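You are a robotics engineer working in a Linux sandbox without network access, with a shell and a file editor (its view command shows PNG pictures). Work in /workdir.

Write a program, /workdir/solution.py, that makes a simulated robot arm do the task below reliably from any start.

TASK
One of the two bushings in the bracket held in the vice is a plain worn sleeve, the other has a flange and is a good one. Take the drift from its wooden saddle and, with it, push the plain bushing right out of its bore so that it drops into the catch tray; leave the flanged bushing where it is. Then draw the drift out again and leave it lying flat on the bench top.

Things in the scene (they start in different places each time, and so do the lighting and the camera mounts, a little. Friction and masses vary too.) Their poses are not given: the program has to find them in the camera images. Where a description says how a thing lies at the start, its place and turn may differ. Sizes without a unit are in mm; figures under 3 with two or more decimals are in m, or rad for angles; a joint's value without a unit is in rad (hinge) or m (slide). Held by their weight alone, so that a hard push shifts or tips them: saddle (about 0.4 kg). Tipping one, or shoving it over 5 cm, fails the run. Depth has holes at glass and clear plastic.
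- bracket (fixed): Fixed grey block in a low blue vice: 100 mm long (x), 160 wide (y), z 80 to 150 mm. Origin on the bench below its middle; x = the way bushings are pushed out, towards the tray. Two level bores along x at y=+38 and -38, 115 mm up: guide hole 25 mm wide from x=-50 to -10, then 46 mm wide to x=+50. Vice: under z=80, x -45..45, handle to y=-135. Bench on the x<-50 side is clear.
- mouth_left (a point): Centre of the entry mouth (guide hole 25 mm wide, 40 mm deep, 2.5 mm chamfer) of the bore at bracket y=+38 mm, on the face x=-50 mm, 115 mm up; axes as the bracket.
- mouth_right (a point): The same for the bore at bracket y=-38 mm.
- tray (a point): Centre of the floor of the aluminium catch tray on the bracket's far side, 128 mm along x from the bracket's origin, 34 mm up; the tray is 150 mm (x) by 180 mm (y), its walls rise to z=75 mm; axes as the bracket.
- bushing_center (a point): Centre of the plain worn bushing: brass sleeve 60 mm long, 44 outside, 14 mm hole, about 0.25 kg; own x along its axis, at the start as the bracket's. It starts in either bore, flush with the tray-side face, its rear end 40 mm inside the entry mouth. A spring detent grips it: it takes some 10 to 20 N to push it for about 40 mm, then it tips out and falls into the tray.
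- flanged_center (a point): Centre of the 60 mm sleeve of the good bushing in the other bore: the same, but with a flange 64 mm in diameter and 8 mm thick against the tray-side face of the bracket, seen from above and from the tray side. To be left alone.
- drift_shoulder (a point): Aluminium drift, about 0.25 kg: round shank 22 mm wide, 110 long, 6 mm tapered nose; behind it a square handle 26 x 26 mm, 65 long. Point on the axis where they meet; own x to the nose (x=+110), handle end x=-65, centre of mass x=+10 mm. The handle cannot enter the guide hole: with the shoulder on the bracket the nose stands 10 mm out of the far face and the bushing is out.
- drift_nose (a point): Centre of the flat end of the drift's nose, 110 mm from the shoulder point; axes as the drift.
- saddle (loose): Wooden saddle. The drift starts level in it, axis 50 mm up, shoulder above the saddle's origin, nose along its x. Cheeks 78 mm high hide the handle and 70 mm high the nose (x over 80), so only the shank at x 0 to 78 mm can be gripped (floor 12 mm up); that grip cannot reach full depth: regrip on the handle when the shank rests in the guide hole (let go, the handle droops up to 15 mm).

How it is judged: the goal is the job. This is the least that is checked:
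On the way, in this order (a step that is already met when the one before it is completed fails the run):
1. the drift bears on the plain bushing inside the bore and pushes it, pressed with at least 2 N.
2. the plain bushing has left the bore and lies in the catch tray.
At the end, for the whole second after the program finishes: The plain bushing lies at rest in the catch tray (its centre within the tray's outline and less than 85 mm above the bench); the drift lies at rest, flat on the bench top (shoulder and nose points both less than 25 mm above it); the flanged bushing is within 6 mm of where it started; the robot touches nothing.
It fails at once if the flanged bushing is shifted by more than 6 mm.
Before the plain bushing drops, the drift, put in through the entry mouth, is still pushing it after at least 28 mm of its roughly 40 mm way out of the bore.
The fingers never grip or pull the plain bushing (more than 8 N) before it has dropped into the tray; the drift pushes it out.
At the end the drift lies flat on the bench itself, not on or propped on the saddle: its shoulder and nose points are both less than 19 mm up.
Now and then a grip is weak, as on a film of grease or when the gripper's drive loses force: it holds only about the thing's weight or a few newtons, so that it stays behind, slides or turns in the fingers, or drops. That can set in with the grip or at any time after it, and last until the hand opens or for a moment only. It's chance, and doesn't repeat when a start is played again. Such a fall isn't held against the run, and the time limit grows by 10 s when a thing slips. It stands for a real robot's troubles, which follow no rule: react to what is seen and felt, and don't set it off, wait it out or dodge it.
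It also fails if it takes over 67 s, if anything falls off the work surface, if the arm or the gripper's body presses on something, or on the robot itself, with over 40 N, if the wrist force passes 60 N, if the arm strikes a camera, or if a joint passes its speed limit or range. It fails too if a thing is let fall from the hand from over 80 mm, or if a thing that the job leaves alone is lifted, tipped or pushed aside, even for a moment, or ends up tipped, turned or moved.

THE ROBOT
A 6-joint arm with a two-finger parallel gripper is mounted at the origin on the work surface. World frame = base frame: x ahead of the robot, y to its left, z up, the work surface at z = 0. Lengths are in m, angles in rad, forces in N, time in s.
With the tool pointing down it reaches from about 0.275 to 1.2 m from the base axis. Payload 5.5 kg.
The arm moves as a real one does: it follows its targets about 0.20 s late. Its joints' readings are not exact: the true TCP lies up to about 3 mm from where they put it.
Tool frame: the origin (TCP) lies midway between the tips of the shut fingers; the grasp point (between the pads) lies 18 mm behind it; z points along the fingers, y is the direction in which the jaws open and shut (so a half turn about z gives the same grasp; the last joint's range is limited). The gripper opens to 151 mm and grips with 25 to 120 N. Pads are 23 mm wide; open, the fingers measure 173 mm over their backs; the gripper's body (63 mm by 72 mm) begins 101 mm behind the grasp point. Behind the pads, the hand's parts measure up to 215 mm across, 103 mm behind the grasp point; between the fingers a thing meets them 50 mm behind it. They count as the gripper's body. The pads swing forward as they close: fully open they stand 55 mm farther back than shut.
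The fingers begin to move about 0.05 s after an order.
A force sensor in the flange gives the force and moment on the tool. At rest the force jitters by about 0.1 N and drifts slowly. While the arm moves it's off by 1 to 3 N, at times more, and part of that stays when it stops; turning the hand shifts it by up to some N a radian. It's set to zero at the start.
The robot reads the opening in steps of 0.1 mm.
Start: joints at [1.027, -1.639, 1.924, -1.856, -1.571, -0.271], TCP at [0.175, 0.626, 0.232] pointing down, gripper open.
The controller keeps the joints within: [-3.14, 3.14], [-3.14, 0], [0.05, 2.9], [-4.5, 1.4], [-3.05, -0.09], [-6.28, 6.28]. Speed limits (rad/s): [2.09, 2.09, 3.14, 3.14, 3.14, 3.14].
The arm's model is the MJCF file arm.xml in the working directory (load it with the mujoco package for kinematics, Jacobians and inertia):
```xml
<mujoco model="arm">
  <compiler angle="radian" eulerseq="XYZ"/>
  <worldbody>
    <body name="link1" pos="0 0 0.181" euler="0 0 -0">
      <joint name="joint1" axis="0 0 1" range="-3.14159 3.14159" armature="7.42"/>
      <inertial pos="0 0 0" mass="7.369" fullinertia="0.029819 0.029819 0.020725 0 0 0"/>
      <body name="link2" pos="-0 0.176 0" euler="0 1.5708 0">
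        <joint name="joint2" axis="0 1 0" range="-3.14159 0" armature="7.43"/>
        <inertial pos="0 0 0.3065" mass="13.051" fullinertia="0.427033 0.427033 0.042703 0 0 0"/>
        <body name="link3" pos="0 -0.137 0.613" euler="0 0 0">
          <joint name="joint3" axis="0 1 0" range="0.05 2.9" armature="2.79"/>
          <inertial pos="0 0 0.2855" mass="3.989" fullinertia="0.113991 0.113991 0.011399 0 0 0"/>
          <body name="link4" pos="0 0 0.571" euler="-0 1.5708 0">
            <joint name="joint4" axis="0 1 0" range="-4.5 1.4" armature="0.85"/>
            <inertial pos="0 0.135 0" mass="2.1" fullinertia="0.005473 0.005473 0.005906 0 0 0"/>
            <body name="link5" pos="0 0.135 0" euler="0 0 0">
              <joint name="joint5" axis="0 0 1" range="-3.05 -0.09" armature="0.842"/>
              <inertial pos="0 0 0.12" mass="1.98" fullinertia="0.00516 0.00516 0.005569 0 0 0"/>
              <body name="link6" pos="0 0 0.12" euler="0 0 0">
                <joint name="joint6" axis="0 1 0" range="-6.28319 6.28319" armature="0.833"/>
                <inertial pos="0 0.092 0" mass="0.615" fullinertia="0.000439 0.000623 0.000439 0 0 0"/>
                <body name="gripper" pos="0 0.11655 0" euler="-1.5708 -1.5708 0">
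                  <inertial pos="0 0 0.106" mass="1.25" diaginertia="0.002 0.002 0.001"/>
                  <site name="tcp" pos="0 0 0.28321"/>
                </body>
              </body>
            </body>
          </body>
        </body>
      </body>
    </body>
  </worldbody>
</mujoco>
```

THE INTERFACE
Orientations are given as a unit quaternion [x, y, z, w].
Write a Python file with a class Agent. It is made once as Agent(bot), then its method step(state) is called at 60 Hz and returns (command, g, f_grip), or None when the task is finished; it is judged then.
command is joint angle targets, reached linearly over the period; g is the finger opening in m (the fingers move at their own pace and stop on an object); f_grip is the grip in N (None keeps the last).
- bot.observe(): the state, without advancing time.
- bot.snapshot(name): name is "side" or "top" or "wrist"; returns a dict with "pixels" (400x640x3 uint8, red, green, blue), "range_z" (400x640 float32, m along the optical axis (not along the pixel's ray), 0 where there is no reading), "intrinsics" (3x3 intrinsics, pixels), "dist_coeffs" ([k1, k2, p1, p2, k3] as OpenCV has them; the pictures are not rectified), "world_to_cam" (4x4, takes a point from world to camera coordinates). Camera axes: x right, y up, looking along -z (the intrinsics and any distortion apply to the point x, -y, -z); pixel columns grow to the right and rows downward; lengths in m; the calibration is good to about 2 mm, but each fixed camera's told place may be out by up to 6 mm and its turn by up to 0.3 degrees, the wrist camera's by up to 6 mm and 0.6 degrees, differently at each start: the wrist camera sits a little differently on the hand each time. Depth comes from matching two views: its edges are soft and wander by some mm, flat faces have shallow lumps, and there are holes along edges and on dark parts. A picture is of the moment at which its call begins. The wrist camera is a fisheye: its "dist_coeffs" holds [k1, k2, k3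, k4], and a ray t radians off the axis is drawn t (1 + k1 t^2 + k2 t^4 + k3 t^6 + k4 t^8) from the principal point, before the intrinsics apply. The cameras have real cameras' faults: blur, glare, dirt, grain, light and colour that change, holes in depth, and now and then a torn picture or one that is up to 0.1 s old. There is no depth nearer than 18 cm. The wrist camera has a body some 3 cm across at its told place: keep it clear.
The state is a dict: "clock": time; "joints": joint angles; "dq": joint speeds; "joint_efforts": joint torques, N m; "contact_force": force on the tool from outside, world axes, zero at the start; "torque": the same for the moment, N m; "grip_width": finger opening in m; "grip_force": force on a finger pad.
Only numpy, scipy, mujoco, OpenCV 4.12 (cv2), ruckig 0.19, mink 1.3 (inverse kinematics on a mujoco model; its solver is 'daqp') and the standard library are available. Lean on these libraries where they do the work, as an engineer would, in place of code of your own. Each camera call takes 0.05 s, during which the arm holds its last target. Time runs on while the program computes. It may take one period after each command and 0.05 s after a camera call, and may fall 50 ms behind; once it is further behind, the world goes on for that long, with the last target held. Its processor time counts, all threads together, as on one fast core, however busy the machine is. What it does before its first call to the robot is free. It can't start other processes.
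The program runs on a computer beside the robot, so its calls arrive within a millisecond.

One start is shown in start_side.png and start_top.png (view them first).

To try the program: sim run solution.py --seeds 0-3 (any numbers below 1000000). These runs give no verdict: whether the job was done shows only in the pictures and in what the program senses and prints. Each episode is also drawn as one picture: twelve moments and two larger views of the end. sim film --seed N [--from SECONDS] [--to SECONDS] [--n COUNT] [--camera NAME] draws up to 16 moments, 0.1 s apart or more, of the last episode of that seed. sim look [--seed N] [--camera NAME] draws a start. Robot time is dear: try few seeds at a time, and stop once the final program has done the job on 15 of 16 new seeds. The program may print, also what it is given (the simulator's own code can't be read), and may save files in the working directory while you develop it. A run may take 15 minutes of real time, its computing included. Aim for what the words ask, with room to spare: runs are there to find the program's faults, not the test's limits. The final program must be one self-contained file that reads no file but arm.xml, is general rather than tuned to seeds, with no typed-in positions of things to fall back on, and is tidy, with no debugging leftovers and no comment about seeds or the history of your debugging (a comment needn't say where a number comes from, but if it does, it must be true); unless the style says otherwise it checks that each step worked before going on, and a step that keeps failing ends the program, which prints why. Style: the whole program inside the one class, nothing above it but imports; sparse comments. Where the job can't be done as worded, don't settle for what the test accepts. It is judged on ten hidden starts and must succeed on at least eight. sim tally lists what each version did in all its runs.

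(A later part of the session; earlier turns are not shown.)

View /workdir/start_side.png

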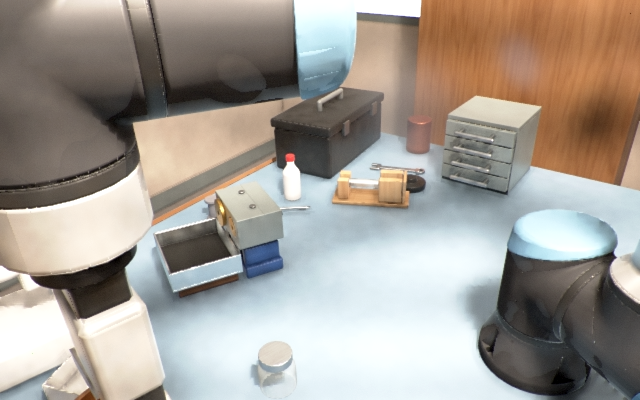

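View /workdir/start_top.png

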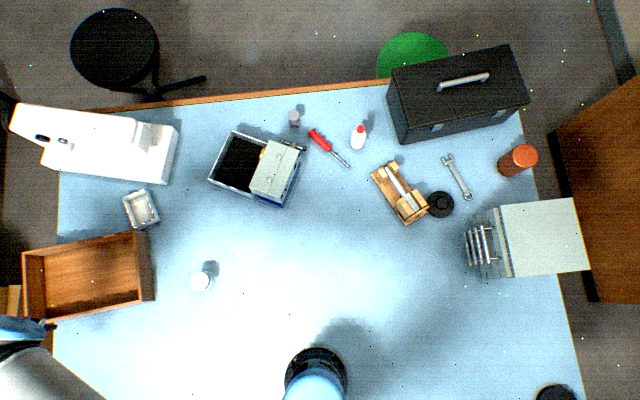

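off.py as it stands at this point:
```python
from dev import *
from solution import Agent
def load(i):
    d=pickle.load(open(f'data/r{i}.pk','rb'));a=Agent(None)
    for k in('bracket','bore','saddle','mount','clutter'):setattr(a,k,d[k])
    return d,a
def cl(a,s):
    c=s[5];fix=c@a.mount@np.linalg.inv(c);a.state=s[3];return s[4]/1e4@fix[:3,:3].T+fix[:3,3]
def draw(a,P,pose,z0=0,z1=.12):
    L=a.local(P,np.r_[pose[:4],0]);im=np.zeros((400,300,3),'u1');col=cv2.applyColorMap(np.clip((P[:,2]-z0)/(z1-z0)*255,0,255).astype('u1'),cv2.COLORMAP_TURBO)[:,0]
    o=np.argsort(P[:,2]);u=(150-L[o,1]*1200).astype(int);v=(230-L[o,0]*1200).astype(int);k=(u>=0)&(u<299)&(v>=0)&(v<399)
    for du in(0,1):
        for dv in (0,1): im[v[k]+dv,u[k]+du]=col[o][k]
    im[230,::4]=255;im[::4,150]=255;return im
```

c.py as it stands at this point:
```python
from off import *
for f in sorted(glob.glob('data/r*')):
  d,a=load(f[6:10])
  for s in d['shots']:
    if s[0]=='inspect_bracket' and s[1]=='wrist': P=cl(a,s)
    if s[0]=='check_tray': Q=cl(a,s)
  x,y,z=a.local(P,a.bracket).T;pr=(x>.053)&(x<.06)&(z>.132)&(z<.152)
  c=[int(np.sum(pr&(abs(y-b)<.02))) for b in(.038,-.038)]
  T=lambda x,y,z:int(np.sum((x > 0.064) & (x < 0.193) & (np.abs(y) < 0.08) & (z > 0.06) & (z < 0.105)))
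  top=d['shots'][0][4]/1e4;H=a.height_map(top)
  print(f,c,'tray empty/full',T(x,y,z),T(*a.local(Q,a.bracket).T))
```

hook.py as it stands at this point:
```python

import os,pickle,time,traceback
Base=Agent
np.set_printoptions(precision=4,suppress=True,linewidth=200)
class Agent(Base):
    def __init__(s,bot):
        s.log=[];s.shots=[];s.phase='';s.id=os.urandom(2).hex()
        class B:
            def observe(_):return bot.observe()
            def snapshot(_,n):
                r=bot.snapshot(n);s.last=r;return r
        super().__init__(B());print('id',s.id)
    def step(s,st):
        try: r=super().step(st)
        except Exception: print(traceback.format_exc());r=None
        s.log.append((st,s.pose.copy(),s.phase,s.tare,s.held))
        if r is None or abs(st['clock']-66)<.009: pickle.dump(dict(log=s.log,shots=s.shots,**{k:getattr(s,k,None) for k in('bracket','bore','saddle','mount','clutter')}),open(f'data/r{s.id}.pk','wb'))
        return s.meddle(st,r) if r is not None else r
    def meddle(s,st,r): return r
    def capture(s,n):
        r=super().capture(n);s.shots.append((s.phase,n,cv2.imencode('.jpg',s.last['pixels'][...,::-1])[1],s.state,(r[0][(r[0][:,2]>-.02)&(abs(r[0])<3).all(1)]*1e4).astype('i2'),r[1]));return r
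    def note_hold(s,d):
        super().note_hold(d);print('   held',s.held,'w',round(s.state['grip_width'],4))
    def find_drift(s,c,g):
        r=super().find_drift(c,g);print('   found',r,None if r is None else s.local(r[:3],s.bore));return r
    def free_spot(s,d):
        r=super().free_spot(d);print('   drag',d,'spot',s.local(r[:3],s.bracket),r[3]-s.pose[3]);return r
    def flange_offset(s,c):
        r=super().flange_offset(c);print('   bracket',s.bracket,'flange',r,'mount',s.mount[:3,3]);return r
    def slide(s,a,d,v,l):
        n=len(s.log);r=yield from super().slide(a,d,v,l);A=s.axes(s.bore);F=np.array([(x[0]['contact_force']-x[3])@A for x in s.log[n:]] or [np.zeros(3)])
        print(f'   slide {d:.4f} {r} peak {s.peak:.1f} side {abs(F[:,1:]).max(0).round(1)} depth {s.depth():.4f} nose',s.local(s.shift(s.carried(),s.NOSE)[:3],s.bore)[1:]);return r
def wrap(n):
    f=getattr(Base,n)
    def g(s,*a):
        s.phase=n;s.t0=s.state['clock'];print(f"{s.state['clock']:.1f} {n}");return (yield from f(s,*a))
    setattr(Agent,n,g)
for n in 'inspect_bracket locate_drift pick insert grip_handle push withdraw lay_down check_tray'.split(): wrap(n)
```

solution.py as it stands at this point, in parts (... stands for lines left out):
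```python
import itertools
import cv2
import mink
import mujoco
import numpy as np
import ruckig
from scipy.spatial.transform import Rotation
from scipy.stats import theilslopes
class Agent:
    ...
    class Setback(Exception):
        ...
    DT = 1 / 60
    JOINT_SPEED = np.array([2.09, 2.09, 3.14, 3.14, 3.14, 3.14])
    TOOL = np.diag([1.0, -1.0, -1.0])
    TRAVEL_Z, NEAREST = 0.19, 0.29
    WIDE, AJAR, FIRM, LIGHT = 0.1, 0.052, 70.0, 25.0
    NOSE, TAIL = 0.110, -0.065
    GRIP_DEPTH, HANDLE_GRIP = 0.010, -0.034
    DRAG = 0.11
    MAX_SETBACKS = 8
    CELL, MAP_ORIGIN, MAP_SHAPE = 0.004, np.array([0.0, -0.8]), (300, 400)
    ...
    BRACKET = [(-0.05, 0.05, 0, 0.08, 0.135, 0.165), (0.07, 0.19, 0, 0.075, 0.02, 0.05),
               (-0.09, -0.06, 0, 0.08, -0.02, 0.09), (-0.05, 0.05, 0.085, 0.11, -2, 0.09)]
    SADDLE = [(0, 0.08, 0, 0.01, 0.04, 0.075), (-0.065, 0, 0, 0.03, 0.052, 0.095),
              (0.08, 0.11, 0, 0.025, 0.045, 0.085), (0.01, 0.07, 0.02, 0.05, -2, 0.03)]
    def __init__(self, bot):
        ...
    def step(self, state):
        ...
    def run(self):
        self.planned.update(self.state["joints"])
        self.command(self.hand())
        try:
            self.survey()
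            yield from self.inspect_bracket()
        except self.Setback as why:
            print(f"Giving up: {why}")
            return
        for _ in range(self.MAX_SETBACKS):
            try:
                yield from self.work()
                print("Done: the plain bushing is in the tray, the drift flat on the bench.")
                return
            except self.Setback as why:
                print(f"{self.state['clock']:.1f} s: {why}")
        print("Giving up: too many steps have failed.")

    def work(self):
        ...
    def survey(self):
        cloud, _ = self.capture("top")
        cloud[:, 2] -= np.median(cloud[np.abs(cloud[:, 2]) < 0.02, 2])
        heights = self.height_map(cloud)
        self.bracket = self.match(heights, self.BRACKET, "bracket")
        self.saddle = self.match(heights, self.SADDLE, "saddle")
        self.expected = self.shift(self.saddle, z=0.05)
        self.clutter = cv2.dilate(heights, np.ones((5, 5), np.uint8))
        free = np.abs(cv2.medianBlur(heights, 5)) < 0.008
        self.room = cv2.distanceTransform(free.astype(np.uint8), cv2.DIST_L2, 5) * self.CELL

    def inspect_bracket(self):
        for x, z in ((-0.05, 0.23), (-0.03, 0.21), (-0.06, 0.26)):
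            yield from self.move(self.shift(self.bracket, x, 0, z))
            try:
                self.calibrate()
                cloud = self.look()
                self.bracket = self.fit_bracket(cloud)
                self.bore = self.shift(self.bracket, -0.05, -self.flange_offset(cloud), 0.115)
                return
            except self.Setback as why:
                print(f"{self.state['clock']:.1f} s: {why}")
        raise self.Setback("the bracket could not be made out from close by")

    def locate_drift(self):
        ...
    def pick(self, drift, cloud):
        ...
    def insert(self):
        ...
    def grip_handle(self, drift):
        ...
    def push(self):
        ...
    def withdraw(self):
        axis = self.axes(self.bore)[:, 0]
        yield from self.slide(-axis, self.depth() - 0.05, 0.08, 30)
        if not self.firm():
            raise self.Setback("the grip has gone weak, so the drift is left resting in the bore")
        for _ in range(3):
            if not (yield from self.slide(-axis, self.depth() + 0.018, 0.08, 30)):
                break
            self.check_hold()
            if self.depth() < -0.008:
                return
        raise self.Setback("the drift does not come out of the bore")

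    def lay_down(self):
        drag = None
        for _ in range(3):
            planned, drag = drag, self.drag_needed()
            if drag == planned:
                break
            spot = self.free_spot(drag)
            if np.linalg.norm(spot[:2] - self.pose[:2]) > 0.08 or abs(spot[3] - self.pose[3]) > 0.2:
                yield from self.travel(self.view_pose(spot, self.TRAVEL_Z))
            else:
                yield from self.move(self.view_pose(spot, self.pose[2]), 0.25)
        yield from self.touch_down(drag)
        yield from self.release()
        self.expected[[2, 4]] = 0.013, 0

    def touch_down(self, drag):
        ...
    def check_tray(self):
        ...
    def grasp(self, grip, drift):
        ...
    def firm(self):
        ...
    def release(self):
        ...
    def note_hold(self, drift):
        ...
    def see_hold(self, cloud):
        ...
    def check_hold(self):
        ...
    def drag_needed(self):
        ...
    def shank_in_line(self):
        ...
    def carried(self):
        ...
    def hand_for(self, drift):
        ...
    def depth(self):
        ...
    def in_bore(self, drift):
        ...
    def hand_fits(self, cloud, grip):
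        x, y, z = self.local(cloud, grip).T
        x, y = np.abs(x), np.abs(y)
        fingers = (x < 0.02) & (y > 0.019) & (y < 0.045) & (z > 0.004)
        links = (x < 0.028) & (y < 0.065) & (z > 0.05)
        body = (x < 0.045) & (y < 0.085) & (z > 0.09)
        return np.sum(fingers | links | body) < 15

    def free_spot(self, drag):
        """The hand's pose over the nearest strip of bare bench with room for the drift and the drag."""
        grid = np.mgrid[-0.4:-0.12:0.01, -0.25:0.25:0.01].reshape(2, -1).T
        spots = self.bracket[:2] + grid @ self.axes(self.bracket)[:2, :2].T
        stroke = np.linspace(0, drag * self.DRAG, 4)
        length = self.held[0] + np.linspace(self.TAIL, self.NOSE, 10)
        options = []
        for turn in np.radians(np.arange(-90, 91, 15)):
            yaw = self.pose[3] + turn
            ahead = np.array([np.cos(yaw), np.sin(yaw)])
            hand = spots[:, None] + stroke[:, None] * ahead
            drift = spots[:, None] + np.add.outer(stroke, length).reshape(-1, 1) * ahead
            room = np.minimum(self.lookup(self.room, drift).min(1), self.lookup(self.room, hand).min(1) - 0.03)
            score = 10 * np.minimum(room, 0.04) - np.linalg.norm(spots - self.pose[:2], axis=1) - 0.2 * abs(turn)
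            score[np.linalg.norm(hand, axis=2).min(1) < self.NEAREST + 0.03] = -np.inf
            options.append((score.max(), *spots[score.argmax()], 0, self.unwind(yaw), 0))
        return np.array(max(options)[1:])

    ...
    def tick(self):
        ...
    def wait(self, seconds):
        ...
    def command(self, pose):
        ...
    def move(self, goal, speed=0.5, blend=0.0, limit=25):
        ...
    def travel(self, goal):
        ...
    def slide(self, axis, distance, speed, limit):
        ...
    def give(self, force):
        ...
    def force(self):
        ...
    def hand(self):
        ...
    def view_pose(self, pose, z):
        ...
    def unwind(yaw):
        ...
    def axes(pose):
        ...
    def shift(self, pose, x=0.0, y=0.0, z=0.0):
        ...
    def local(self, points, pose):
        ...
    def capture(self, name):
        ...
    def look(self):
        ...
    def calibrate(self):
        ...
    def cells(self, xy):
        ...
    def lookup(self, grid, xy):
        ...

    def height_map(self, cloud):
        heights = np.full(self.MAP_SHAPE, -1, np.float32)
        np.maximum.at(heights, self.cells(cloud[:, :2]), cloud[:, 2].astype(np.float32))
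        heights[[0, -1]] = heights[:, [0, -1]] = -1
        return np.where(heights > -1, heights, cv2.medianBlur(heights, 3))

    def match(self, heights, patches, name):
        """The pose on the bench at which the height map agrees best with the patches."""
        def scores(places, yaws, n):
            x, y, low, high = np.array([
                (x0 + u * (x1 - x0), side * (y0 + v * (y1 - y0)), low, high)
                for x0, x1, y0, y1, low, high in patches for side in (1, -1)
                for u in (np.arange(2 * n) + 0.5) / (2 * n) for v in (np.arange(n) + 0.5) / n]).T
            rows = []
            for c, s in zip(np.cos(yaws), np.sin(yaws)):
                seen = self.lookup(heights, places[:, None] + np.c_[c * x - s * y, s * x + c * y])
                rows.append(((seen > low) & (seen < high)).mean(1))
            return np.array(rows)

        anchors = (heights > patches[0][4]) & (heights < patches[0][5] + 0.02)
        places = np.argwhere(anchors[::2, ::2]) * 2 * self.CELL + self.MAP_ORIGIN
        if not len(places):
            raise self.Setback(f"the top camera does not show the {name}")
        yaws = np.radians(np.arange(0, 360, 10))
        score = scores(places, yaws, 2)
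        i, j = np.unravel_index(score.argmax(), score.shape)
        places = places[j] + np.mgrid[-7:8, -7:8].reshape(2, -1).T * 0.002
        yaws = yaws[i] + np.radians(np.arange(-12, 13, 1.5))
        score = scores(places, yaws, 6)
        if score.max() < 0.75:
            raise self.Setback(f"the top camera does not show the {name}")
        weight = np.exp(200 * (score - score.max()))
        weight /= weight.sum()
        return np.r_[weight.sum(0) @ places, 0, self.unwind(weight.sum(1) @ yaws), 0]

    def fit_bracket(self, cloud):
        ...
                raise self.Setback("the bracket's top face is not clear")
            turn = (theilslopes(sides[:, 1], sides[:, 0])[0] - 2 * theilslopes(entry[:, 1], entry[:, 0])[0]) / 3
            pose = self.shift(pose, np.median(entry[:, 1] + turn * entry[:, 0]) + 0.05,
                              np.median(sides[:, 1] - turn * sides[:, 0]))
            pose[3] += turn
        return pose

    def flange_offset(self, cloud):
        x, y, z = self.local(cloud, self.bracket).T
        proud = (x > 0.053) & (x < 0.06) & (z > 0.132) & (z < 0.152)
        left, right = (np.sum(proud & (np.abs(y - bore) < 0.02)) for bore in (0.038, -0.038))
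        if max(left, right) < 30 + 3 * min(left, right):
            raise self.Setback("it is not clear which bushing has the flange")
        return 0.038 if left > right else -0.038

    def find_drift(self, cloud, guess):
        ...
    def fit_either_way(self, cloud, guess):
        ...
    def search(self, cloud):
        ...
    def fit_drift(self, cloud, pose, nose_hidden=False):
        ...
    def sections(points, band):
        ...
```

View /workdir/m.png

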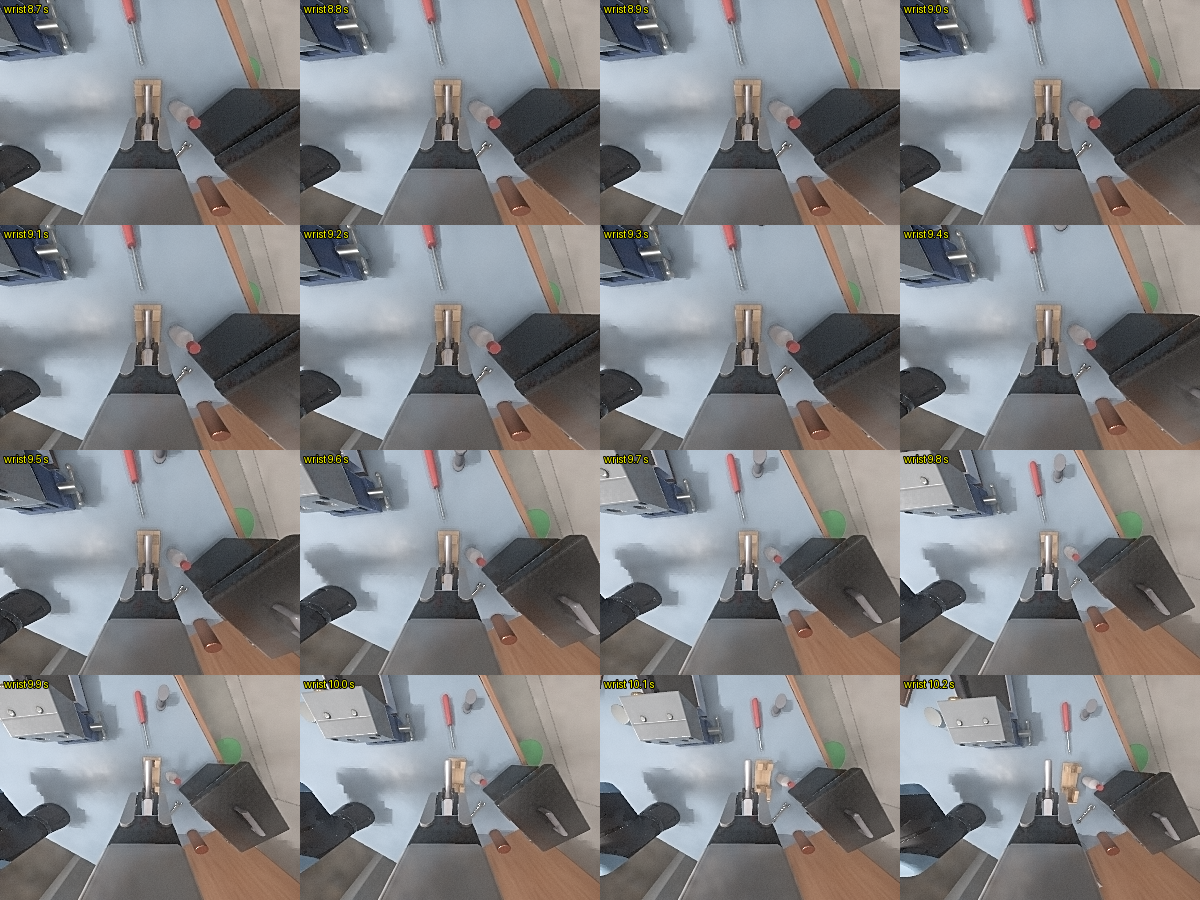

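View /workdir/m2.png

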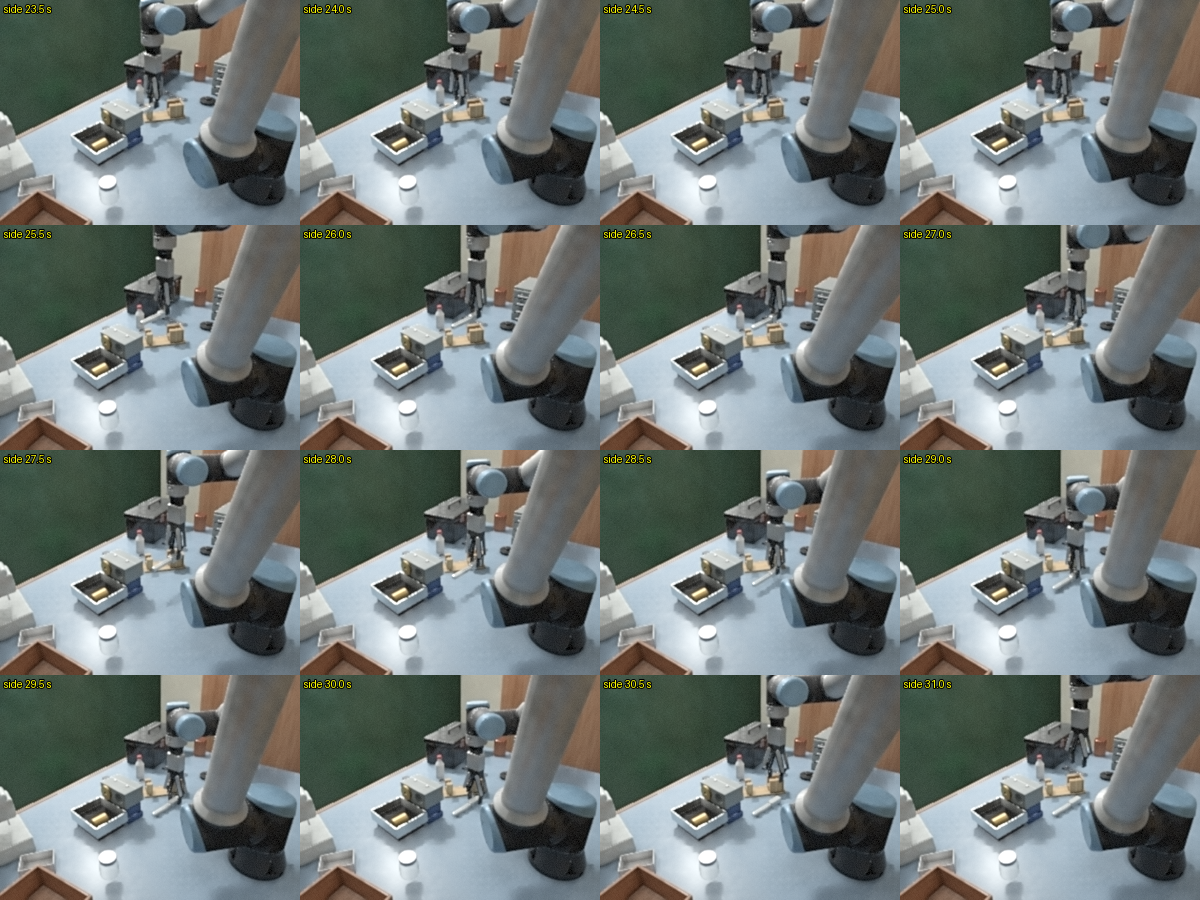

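```bash
cd /workdir; cp $(sim film --seed 1008 --from 23 --to 29 --n 16 --camera wrist | cut -d' ' -f2) m.png;  cp $(sim film --seed 1008 --from 23 --to 29 --n 16 --camera side | cut -d' ' -f2) m2.png; sim tally | head -3; sim tally --help
```

View /workdir/m.png

View /workdir/m2.png

```text
versions 1-7: 20 runs
version 8, i3.py: 1 runs, on seeds 13; peak wrist force 17 N, highest fall 23 mm, largest shift of a thing to be left alone 0 mm
version 9, i4.py: 1 runs, on seeds 24; peak wrist force 18 N, highest fall 61 mm, largest shift of a thing to be left alone 1 mm
usage: sim tally [-h] [program]

positional arguments:
  program

options:
  -h, --help  show this help message and exit
```

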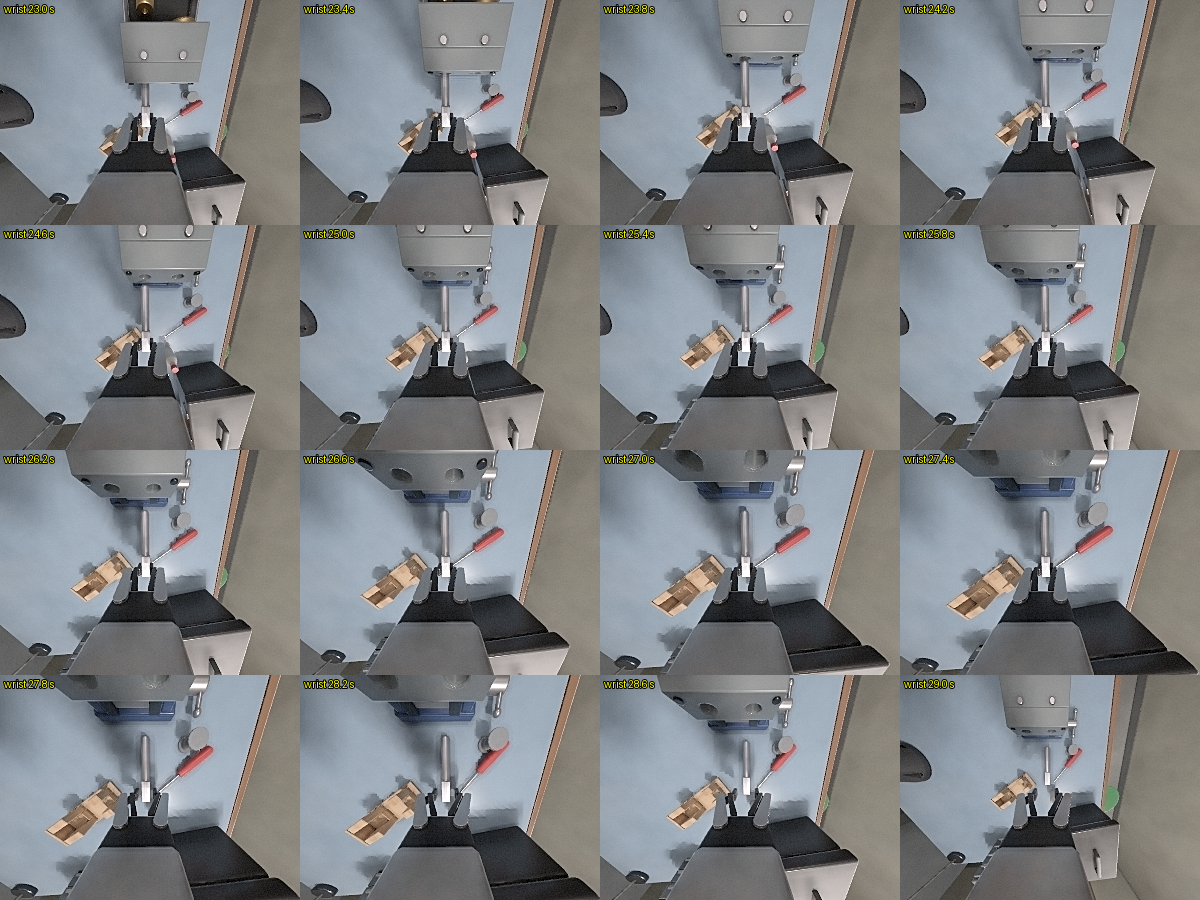

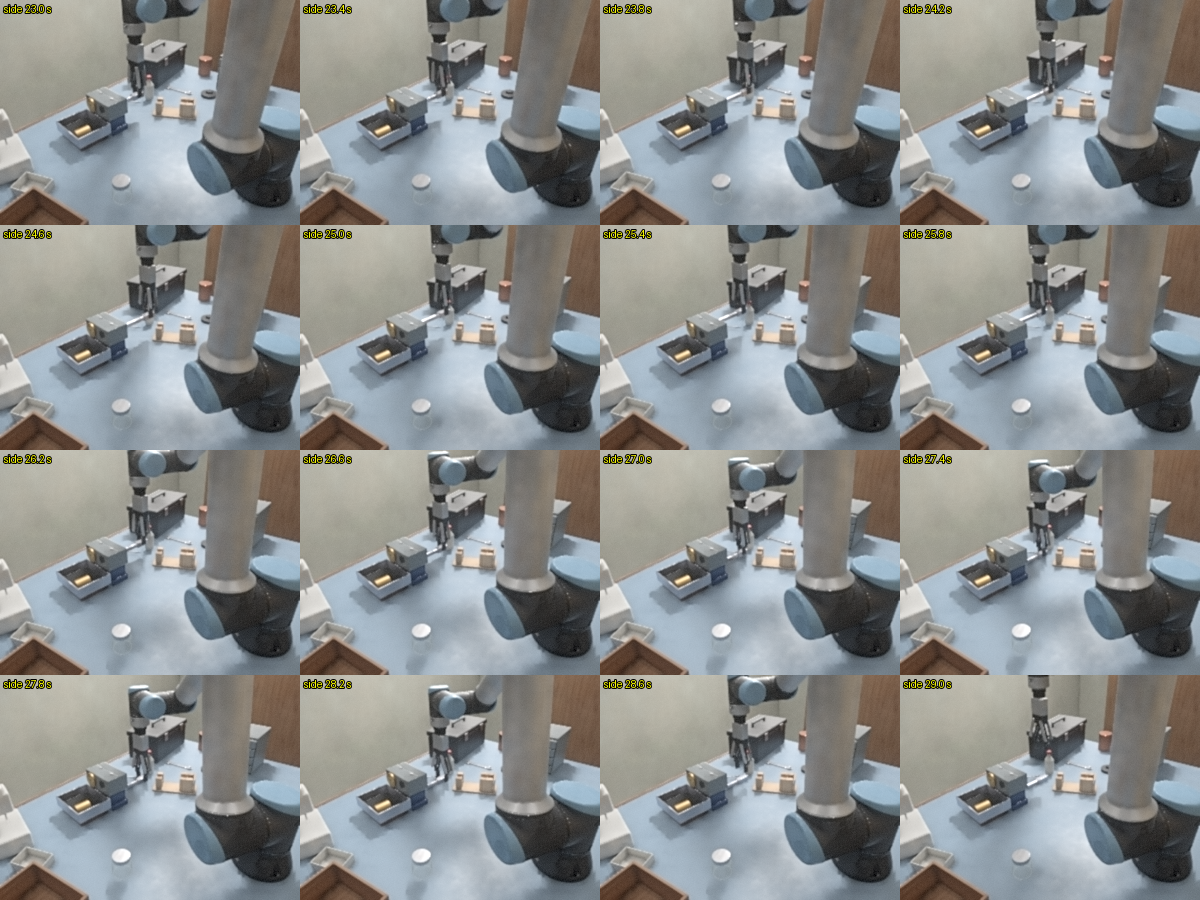

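```bash
cd /workdir; python - <<'E'
s=open('solution.py').read()
def rep(a,b):
    global s
    assert s.count(a)==1,a
    s=s.replace(a,b)
rep("""        free = np.abs(cv2.medianBlur(heights, 5)) < 0.008
        self.room = cv2.distanceTransform(free.astype(np.uint8), cv2.DIST_L2, 5) * self.CELL
""","""        self.headroom = self.clearance(cv2.medianBlur(heights, 3) < 0.085)
""")
rep("""                self.bore = self.shift(self.bracket, -0.05, -self.flange_offset(cloud), 0.115)
                return
""","""                self.bore = self.shift(self.bracket, -0.05, -self.flange_offset(cloud), 0.115)
                return cloud
""")
rep("""            yield from self.inspect_bracket()
""","""            cloud = yield from self.inspect_bracket()
            yield from self.move(self.view_pose(self.shift(self.bracket, -0.33), 0.25))
            self.room = self.clearance(self.bare_bench([cloud, self.look()]))
""")
rep("""    def match(self""",'''    def bare_bench(self, clouds):
        """The cells seen to be empty; only the wrist camera resolves things as thin as a tool's shaft."""
        seen, taken = np.zeros((2, *self.MAP_SHAPE), bool)
        for cloud in clouds:
            cloud = cloud[(cloud[:, 2] > -0.01) & (cloud[:, 2] < 0.17)]
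            cell = np.ravel_multi_index(self.cells(cloud[:, :2]), self.MAP_SHAPE)
            total, raised = (np.bincount(cell, weight, seen.size).reshape(seen.shape)
                             for weight in (None, cloud[:, 2] > 0.0025))
            seen |= total > 0
            taken |= (raised > 1) & (raised > 0.4 * total)
        _, blob, stats, _ = cv2.connectedComponentsWithStats(taken.astype(np.uint8))
        seen = cv2.morphologyEx(seen.astype(np.uint8), cv2.MORPH_CLOSE, np.ones((5, 5), np.uint8)) > 0
        return seen & ~(taken & (stats[blob, cv2.CC_STAT_AREA] > 3))

    def clearance(self, free):
        return cv2.distanceTransform(free.astype(np.uint8), cv2.DIST_L2, 5) * self.CELL

    def match(self''')
rep("""            room = np.minimum(self.lookup(self.room, drift).min(1), self.lookup(self.room, hand).min(1) - 0.03)
""","""            room = np.min([self.lookup(self.room, drift).min(1), self.lookup(self.room, hand).min(1) - 0.03,
                           self.lookup(self.headroom, hand).min(1) - 0.06], axis=0)
""")
rep("""            if np.linalg.norm(spot[:2] - self.pose[:2]) > 0.08 or abs(spot[3] - self.pose[3]) > 0.2:
                yield from self.travel(self.view_pose(spot, self.TRAVEL_Z))
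            else:
                yield from self.move(self.view_pose(spot, self.pose[2]), 0.25)
""","""            way = np.linspace(self.pose[:2], spot[:2], 8)
            near = np.linalg.norm(way[-1] - way[0]) < 0.08 and abs(spot[3] - self.pose[3]) < 0.2
            if near and self.lookup(self.headroom, way).min() > 0.08:
                yield from self.move(self.view_pose(spot, self.pose[2]), 0.25)
            else:
                yield from self.travel(self.view_pose(spot, self.TRAVEL_Z))
""")
rep("self.depth() + 0.018","self.depth() + 0.011")
rep("self.depth() < -0.008","self.depth() < -0.005")
rep("(y < 0.085) & (z > 0.09)","(y < 0.07) & (z > 0.09)")
open('solution.py','w').write(s)
h=open('hook.py').read().replace("'clutter')","'clutter','room','headroom')").replace("return r\n    def flange","s.spot=r;return r\n    def flange").replace("'room',","'room','spot',")
open('hook.py','w').write(h)
E
cat > c.py <<'E'
from off import *
o=[]
for f in sorted(glob.glob('data/r*'))[:8]:
  d,a=load(f[6:10]);C=[cl(a,s) for s in d['shots'][1:3]]
  o.append((a.bare_bench(C)*255).astype('u1')[40:240,60:330][::-1,::-1])
cv2.imwrite('m.png',cv2.resize(np.vstack([np.hstack(o[:4]),np.hstack(o[4:8])]),None,fx=1.6,fy=1.6,interpolation=0))
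E
python c.py
```

View /workdir/m.png

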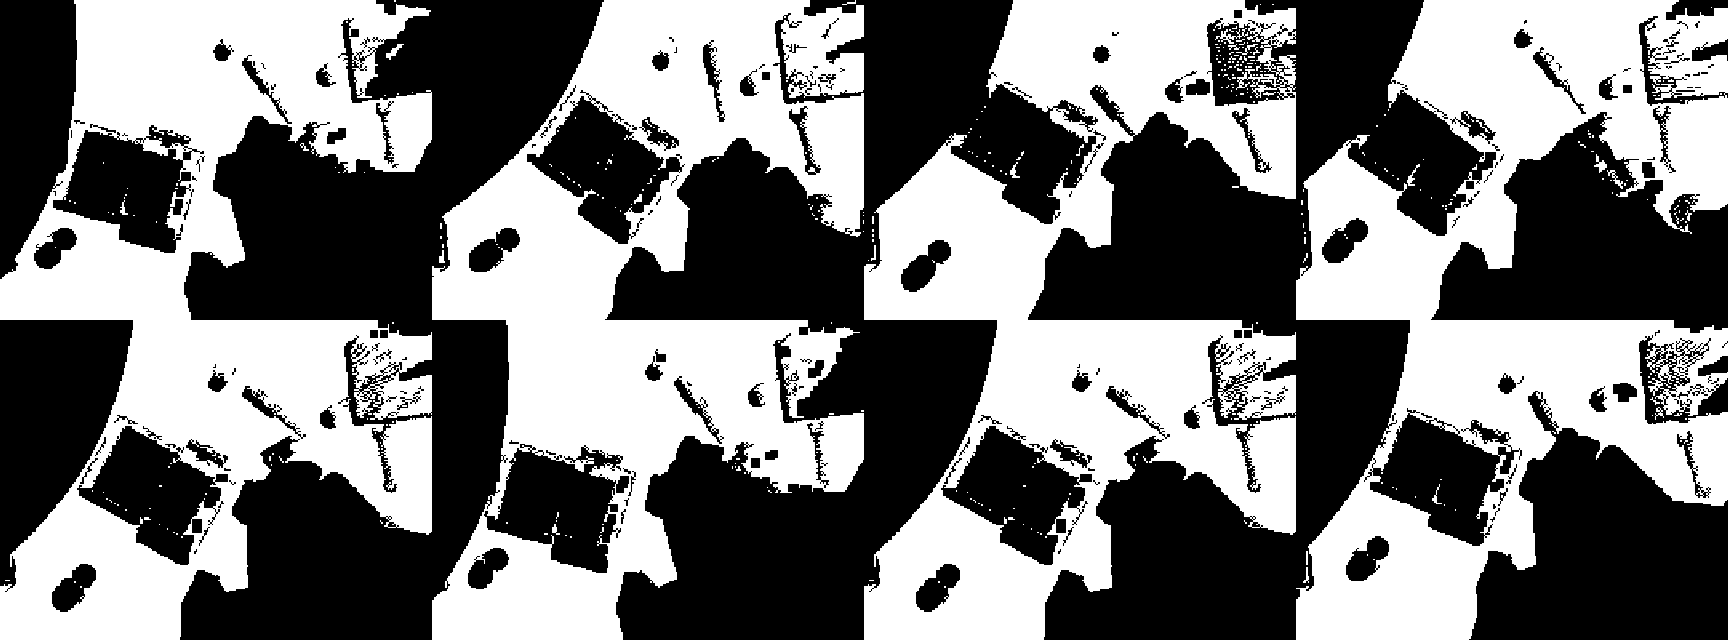

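```bash
cd /workdir; sed -i 's/seen |= total > 0/seen |= total > raised/' solution.py; rm data/r*; cat solution.py hook.py > d.py; for s in 1008 1009 1014; do sim run d.py --seeds $s | grep -E "seed|peaks|drag|s: |Done|Giv|id |Error" > o$s.txt & done; wait; cat o1008.txt o1009.txt o1014.txt; sim tally | tail -1
cat > c.py <<'E'
from off import *
o=[]
for f in sorted(glob.glob('data/r*')):
  d,a=load(f[6:10]);im=cv2.applyColorMap(np.clip(d['room']*2500,0,255).astype('u1'),cv2.COLORMAP_VIRIDIS);im[d['room']==0]=0;im[d['headroom']==0]=(0,0,160)
  c=lambda p:tuple(int(v) for v in a.cells(p[:2])[::-1])
  cv2.line(im,c(a.shift(d['spot'],-.031)),c(a.shift(d['spot'],.144)),(255,0,255),5);cv2.circle(im,c(d['spot']),9,(255,255,255))
  o.append(im[40:240,80:280][::-1,::-1])
cv2.imwrite('m.png',cv2.resize(np.hstack(o),None,fx=2.6,fy=2.6,interpolation=0))
E
python c.py
```

View /workdir/m.png

```text
seed 1008: ran (36.24 s, 0.38 s of it while the program computed)
  peaks (forces smoothed over 0.04 s; joint_speed as a share of its limit): {'wrist_N': 16.69, 'joint_speed': 0.58}
    id ebd5
       drag 0 spot [-0.17  0.19  0.  ] 2.220446049250313e-16
    Done: the plain bushing is in the tray, the drift flat on the bench.
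seed 1008 drawn, picture: /workdir/pics/film_48_1008.png
seed 1009: ran (35.09 s, 0.38 s of it while the program computed)
  peaks (forces smoothed over 0.04 s; joint_speed as a share of its limit): {'wrist_N': 18.48, 'joint_speed': 0.59}
    id 181f
       drag 0 spot [-0.26  0.17  0.  ] 0.0
    Done: the plain bushing is in the tray, the drift flat on the bench.
seed 1009 drawn, picture: /workdir/pics/film_49_1009.png
seed 1014: ran (35.13 s, 0.4 s of it while the program computed)
  peaks (forces smoothed over 0.04 s; joint_speed as a share of its limit): {'wrist_N': 16.71, 'joint_speed': 0.59}
    id 92e5
       drag 0 spot [-0.21  0.12  0.  ] 2.220446049250313e-16
    Done: the plain bushing is in the tray, the drift flat on the bench.
seed 1014 drawn, picture: /workdir/pics/film_50_1014.png
The program as it stands hasn't run.
```

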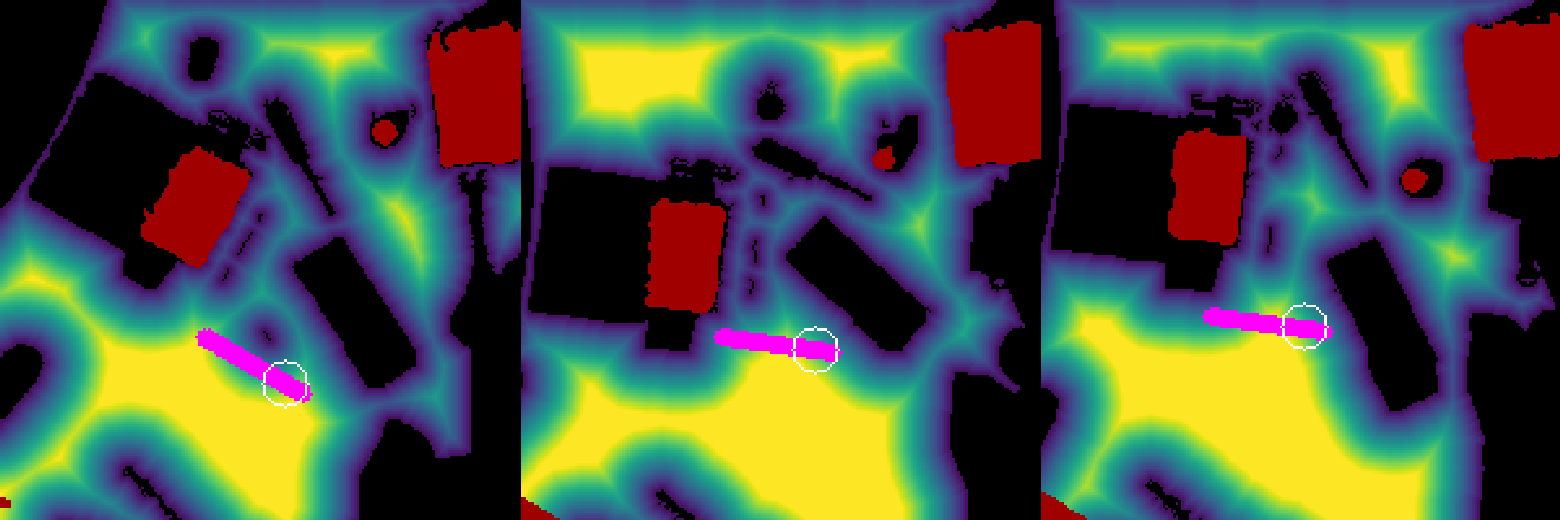

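```bash
cd /workdir; python - <<'E'
s=open('solution.py').read()
def rep(a,b):
    global s
    assert s.count(a)==1,a
    s=s.replace(a,b)
rep("                return cloud\n            except","                return\n            except")
rep("cloud = yield from self.inspect_bracket()","yield from self.inspect_bracket()")
rep("self.bare_bench([cloud, self.look()])","self.bare_bench(self.look())")
a=s.index("    def bare_bench(");b=s.index("    def clearance(")
s=s[:a]+'''    def bare_bench(self, cloud):
        """The cells seen to be empty; only the wrist camera resolves things as thin as a tool's shaft."""
        cloud = cloud[(cloud[:, 2] > -0.01) & (cloud[:, 2] < 0.17)]
        cell = np.ravel_multi_index(self.cells(cloud[:, :2]), self.MAP_SHAPE)
        total, raised = (np.bincount(cell, weight, np.prod(self.MAP_SHAPE)).reshape(self.MAP_SHAPE)
                         for weight in (None, cloud[:, 2] > 0.0025))
        taken = (raised > 1) & (raised > 0.4 * total)
        _, blob, stats, _ = cv2.connectedComponentsWithStats(taken.astype(np.uint8))
        seen = cv2.morphologyEx((total > raised).astype(np.uint8), cv2.MORPH_CLOSE, np.ones((3, 3), np.uint8))
        return (seen > 0) & ~(taken & (stats[blob, cv2.CC_STAT_AREA] > 3))

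'''+s[b:]
rep("""            options.append((score.max(), *spots[score.argmax()], 0, self.unwind(yaw), 0))
        return np.array(max(options)[1:])
""","""            i = score.argmax()
            options.append((score[i], room[i], *spots[i], 0, self.unwind(yaw), 0))
        _, room, *spot = max(options)
        if room < 0.015:
            raise self.Setback("there is no bare bench to lay the drift on")
        print('ROOM', room)
        return np.array(spot)
""")
open('solution.py','w').write(s)
E
cat > c.py <<'E'
from off import *
o=[]
for f in sorted(glob.glob('data/r*')):
  d,a=load(f[6:10]);a.headroom=d['headroom'];a.room=a.clearance(a.bare_bench(cl(a,d['shots'][3])))
  im=cv2.applyColorMap(np.clip(a.room*2500,0,255).astype('u1'),cv2.COLORMAP_VIRIDIS);im[a.room==0]=0;im[d['headroom']==0]=(0,0,160)
  c=lambda p:tuple(int(v) for v in a.cells(p[:2])[::-1])
  a.pose=a.shift(a.bore,-.155);a.held=np.array([.034,0,0,0,0])
  for dr,col in((1,(255,255,255)),(-1,(0,128,255)),(0,(255,0,255))):
    sp=a.free_spot(dr);cv2.line(im,c(a.shift(sp,-.031+min(dr,0)*.11)),c(a.shift(sp,.144+max(dr,0)*.11)),col,2)
  o.append(im[40:240,80:280][::-1,::-1])
cv2.imwrite('m.png',cv2.resize(np.hstack(o),None,fx=2.6,fy=2.6,interpolation=0))
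E
python c.py; sed -i "/print('ROOM'/d" solution.py
```

View /workdir/m.png

```text
ROOM 0.039513193
ROOM 0.039513193
ROOM 0.041575197
ROOM 0.046350397
ROOM 0.049150392
ROOM 0.041937992
ROOM 0.040387593
ROOM 0.03952559
ROOM 0.0383628
```

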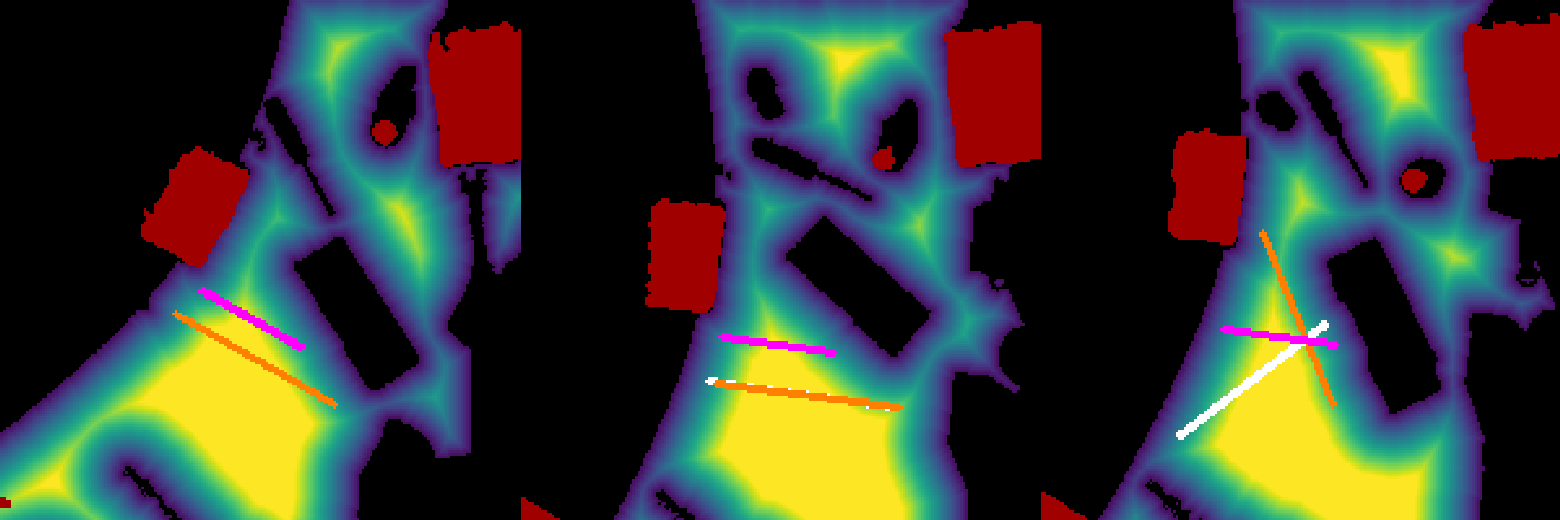

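```bash
cd /workdir; sim run solution.py --seeds 2000-2007 | grep -v -E "drawn|printed"; sim tally | tail -2
```

```text
seed 2000: ran (34.47 s, 0.28 s of it while the program computed)
  peaks (forces smoothed over 0.04 s; joint_speed as a share of its limit): {'wrist_N': 16.09, 'joint_speed': 0.58}
    Done: the plain bushing is in the tray, the drift flat on the bench.
seed 2001: ran (34.93 s, 0.28 s of it while the program computed)
  peaks (forces smoothed over 0.04 s; joint_speed as a share of its limit): {'wrist_N': 15.55, 'joint_speed': 0.6}
    Done: the plain bushing is in the tray, the drift flat on the bench.
seed 2002: ran (32.82 s, 0.27 s of it while the program computed)
  peaks (forces smoothed over 0.04 s; joint_speed as a share of its limit): {'wrist_N': 17.74, 'joint_speed': 0.59}
    Done: the plain bushing is in the tray, the drift flat on the bench.
seed 2003: ran (33.54 s, 0.23 s of it while the program computed)
  peaks (forces smoothed over 0.04 s; joint_speed as a share of its limit): {'wrist_N': 17.21, 'joint_speed': 0.58}
    Done: the plain bushing is in the tray, the drift flat on the bench.
seed 2004: ran (35.37 s, 0.18 s of it while the program computed)
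  peaks (forces smoothed over 0.04 s; joint_speed as a share of its limit): {'wrist_N': 16.82, 'joint_speed': 0.58}
    Done: the plain bushing is in the tray, the drift flat on the bench.
seed 2005: ran (33.99 s, 0.21 s of it while the program computed)
  peaks (forces smoothed over 0.04 s; joint_speed as a share of its limit): {'wrist_N': 16.43, 'joint_speed': 0.59}
    Done: the plain bushing is in the tray, the drift flat on the bench.
seed 2006: ran (33.17 s, 0.23 s of it while the program computed)
  peaks (forces smoothed over 0.04 s; joint_speed as a share of its limit): {'wrist_N': 16.8, 'joint_speed': 0.58}
    Done: the plain bushing is in the tray, the drift flat on the bench.
seed 2007: ran (35.08 s, 0.21 s of it while the program computed)
  peaks (forces smoothed over 0.04 s; joint_speed as a share of its limit): {'wrist_N': 18.06, 'joint_speed': 0.6}
    Done: the plain bushing is in the tray, the drift flat on the bench.
8 run
version 20, d.py: 3 runs, on seeds 1008-1009,1014; peak wrist force 18 N, highest fall 25 mm, largest shift of a thing to be left alone 0 mm
version 21, solution.py as it stands: 8 runs, on seeds 2000-2007; peak wrist force 18 N, highest fall 26 mm, largest shift of a thing to be left alone 1 mm
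```

```bash
cd /workdir; sim run solution.py --seeds 2008-2015 | grep -v -E "drawn|printed"; sim tally | tail -1; python -c "
import cv2,glob,numpy as np
I=[]
for s in range(2000,2016):
    a=cv2.imread(glob.glob(f'pics/film_*_{s}.png')[0]);I.append(np.hstack([a[675+100:675+330,200:400],cv2.resize(a[450:675,900:1200][60:190,40:230],(336,230))]))
cv2.imwrite('m.png',np.vstack([np.hstack(I[i:i+4]) for i in range(0,16,4)]))"; grep -n -i -E "print|seed|#" solution.py
```

View /workdir/m.png

```text
seed 2008: ran (33.33 s, 0.27 s of it while the program computed)
  peaks (forces smoothed over 0.04 s; joint_speed as a share of its limit): {'wrist_N': 16.54, 'joint_speed': 0.65}
    Done: the plain bushing is in the tray, the drift flat on the bench.
seed 2009: ran (34.25 s, 0.23 s of it while the program computed)
  peaks (forces smoothed over 0.04 s; joint_speed as a share of its limit): {'wrist_N': 16.65, 'joint_speed': 0.61}
    Done: the plain bushing is in the tray, the drift flat on the bench.
seed 2010: ran (32.97 s, 0.26 s of it while the program computed)
  peaks (forces smoothed over 0.04 s; joint_speed as a share of its limit): {'wrist_N': 14.42, 'joint_speed': 0.59}
    Done: the plain bushing is in the tray, the drift flat on the bench.
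seed 2011: ran (37.38 s, 0.32 s of it while the program computed)
  peaks (forces smoothed over 0.04 s; joint_speed as a share of its limit): {'wrist_N': 16.62, 'joint_speed': 0.58}
    8.4 s: the drift has slipped out of the fingers
    Done: the plain bushing is in the tray, the drift flat on the bench.
seed 2012: ran (33.98 s, 0.23 s of it while the program computed)
  peaks (forces smoothed over 0.04 s; joint_speed as a share of its limit): {'wrist_N': 17.81, 'joint_speed': 0.58}
    Done: the plain bushing is in the tray, the drift flat on the bench.
seed 2013: ran (35.4 s, 0.23 s of it while the program computed)
  peaks (forces smoothed over 0.04 s; joint_speed as a share of its limit): {'wrist_N': 18.54, 'joint_speed': 0.59}
    Done: the plain bushing is in the tray, the drift flat on the bench.
seed 2014: ran (33.82 s, 0.24 s of it while the program computed)
  peaks (forces smoothed over 0.04 s; joint_speed as a share of its limit): {'wrist_N': 16.52, 'joint_speed': 0.59}
    Done: the plain bushing is in the tray, the drift flat on the bench.
seed 2015: ran (33.58 s, 0.25 s of it while the program computed)
  peaks (forces smoothed over 0.04 s; joint_speed as a share of its limit): {'wrist_N': 16.55, 'joint_speed': 0.59}
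    Done: the plain bushing is in the tray, the drift flat on the bench.
8 run
version 21, solution.py as it stands: 16 runs, on seeds 2000-2015; peak wrist force 18 N, highest fall 26 mm, largest shift of a thing to be left alone 1 mm
35:    # Patches of a thing's height map: x from, to; |y| from, to; height from, to.
71:    # The job
82:            print(f"Giving up: {why}")
87:                print("Done: the plain bushing is in the tray, the drift flat on the bench.")
90:                print(f"{self.state['clock']:.1f} s: {why}")
91:        print("Giving up: too many steps have failed.")
138:                print(f"{self.state['clock']:.1f} s: {why}")
174:        # A drift that fell against the vice lies under the bracket's overhang.
265:                # A lower force setting does not ease a closed grip; backing the fingers off does.
285:    # The drift in the hand
390:    # Motion
474:    # Geometry
490:    # Vision
679:            # Depth's soft edges make handle and shank read narrower and lower than they are.
686:            # Among equal fits, take the one that ends where the visible end does.
```

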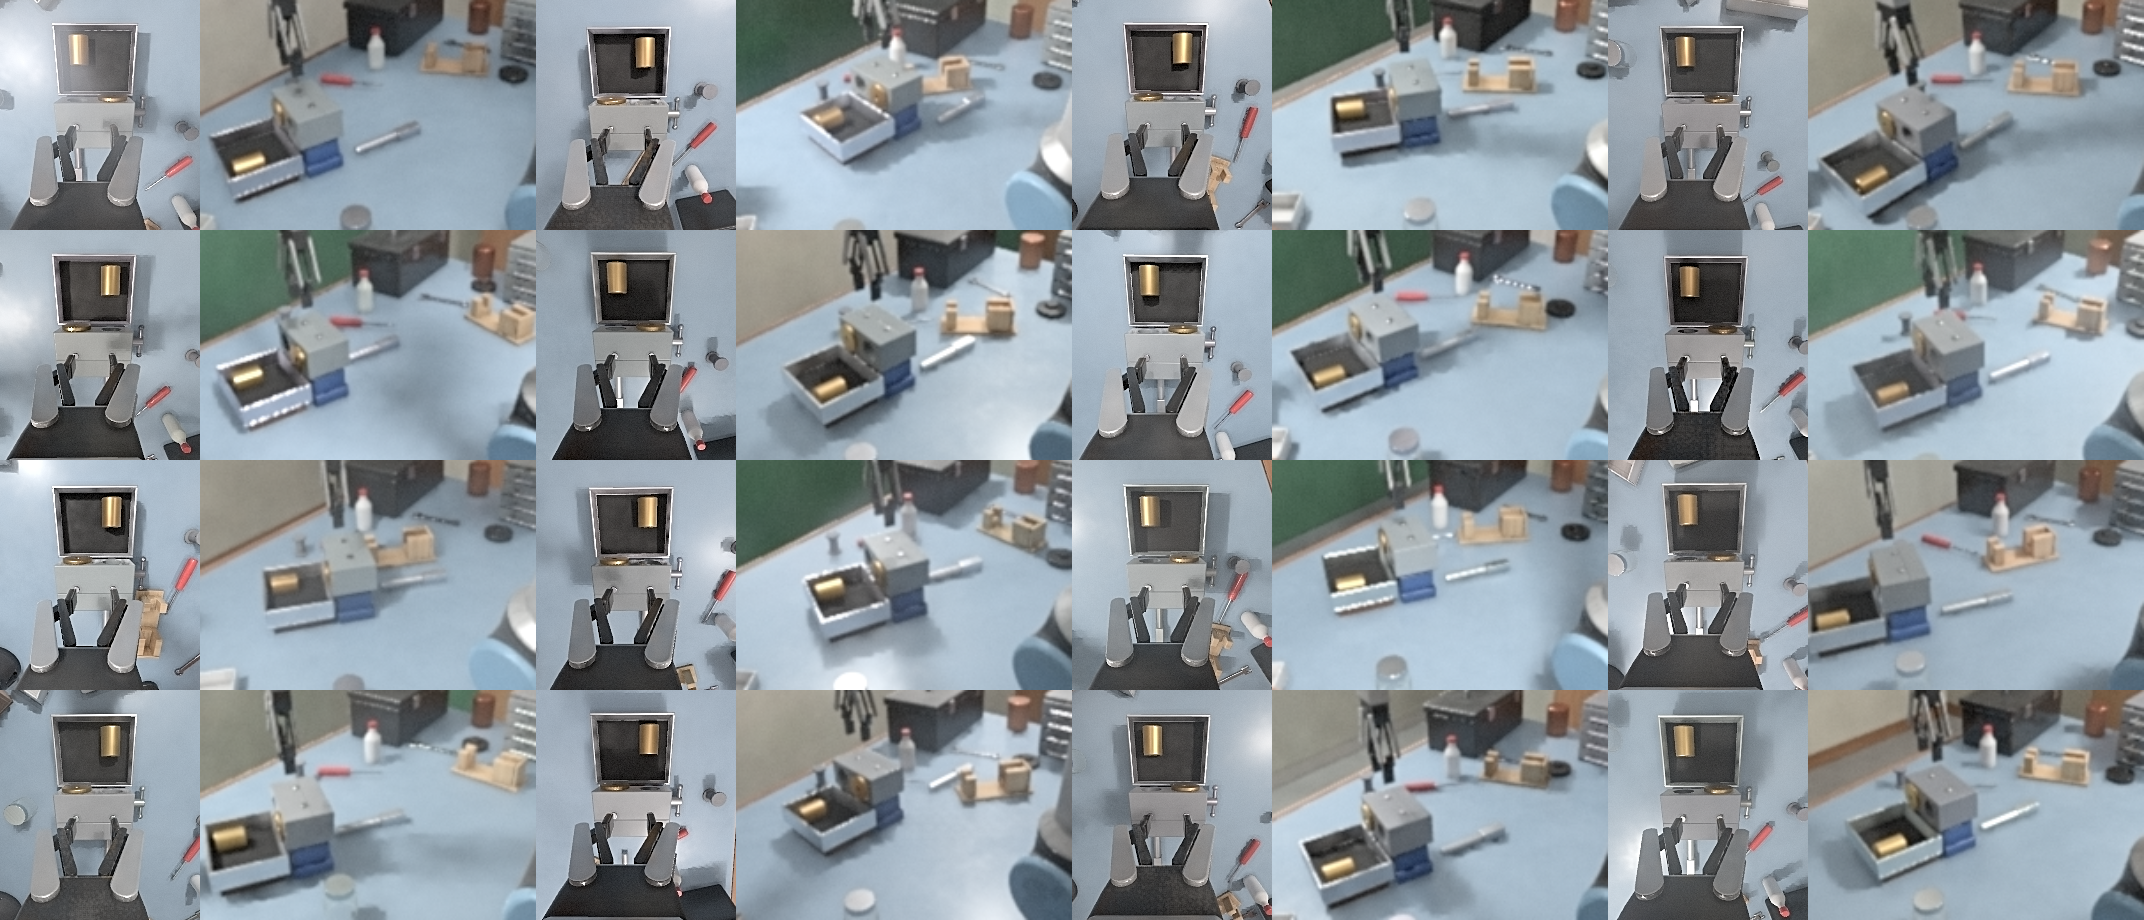

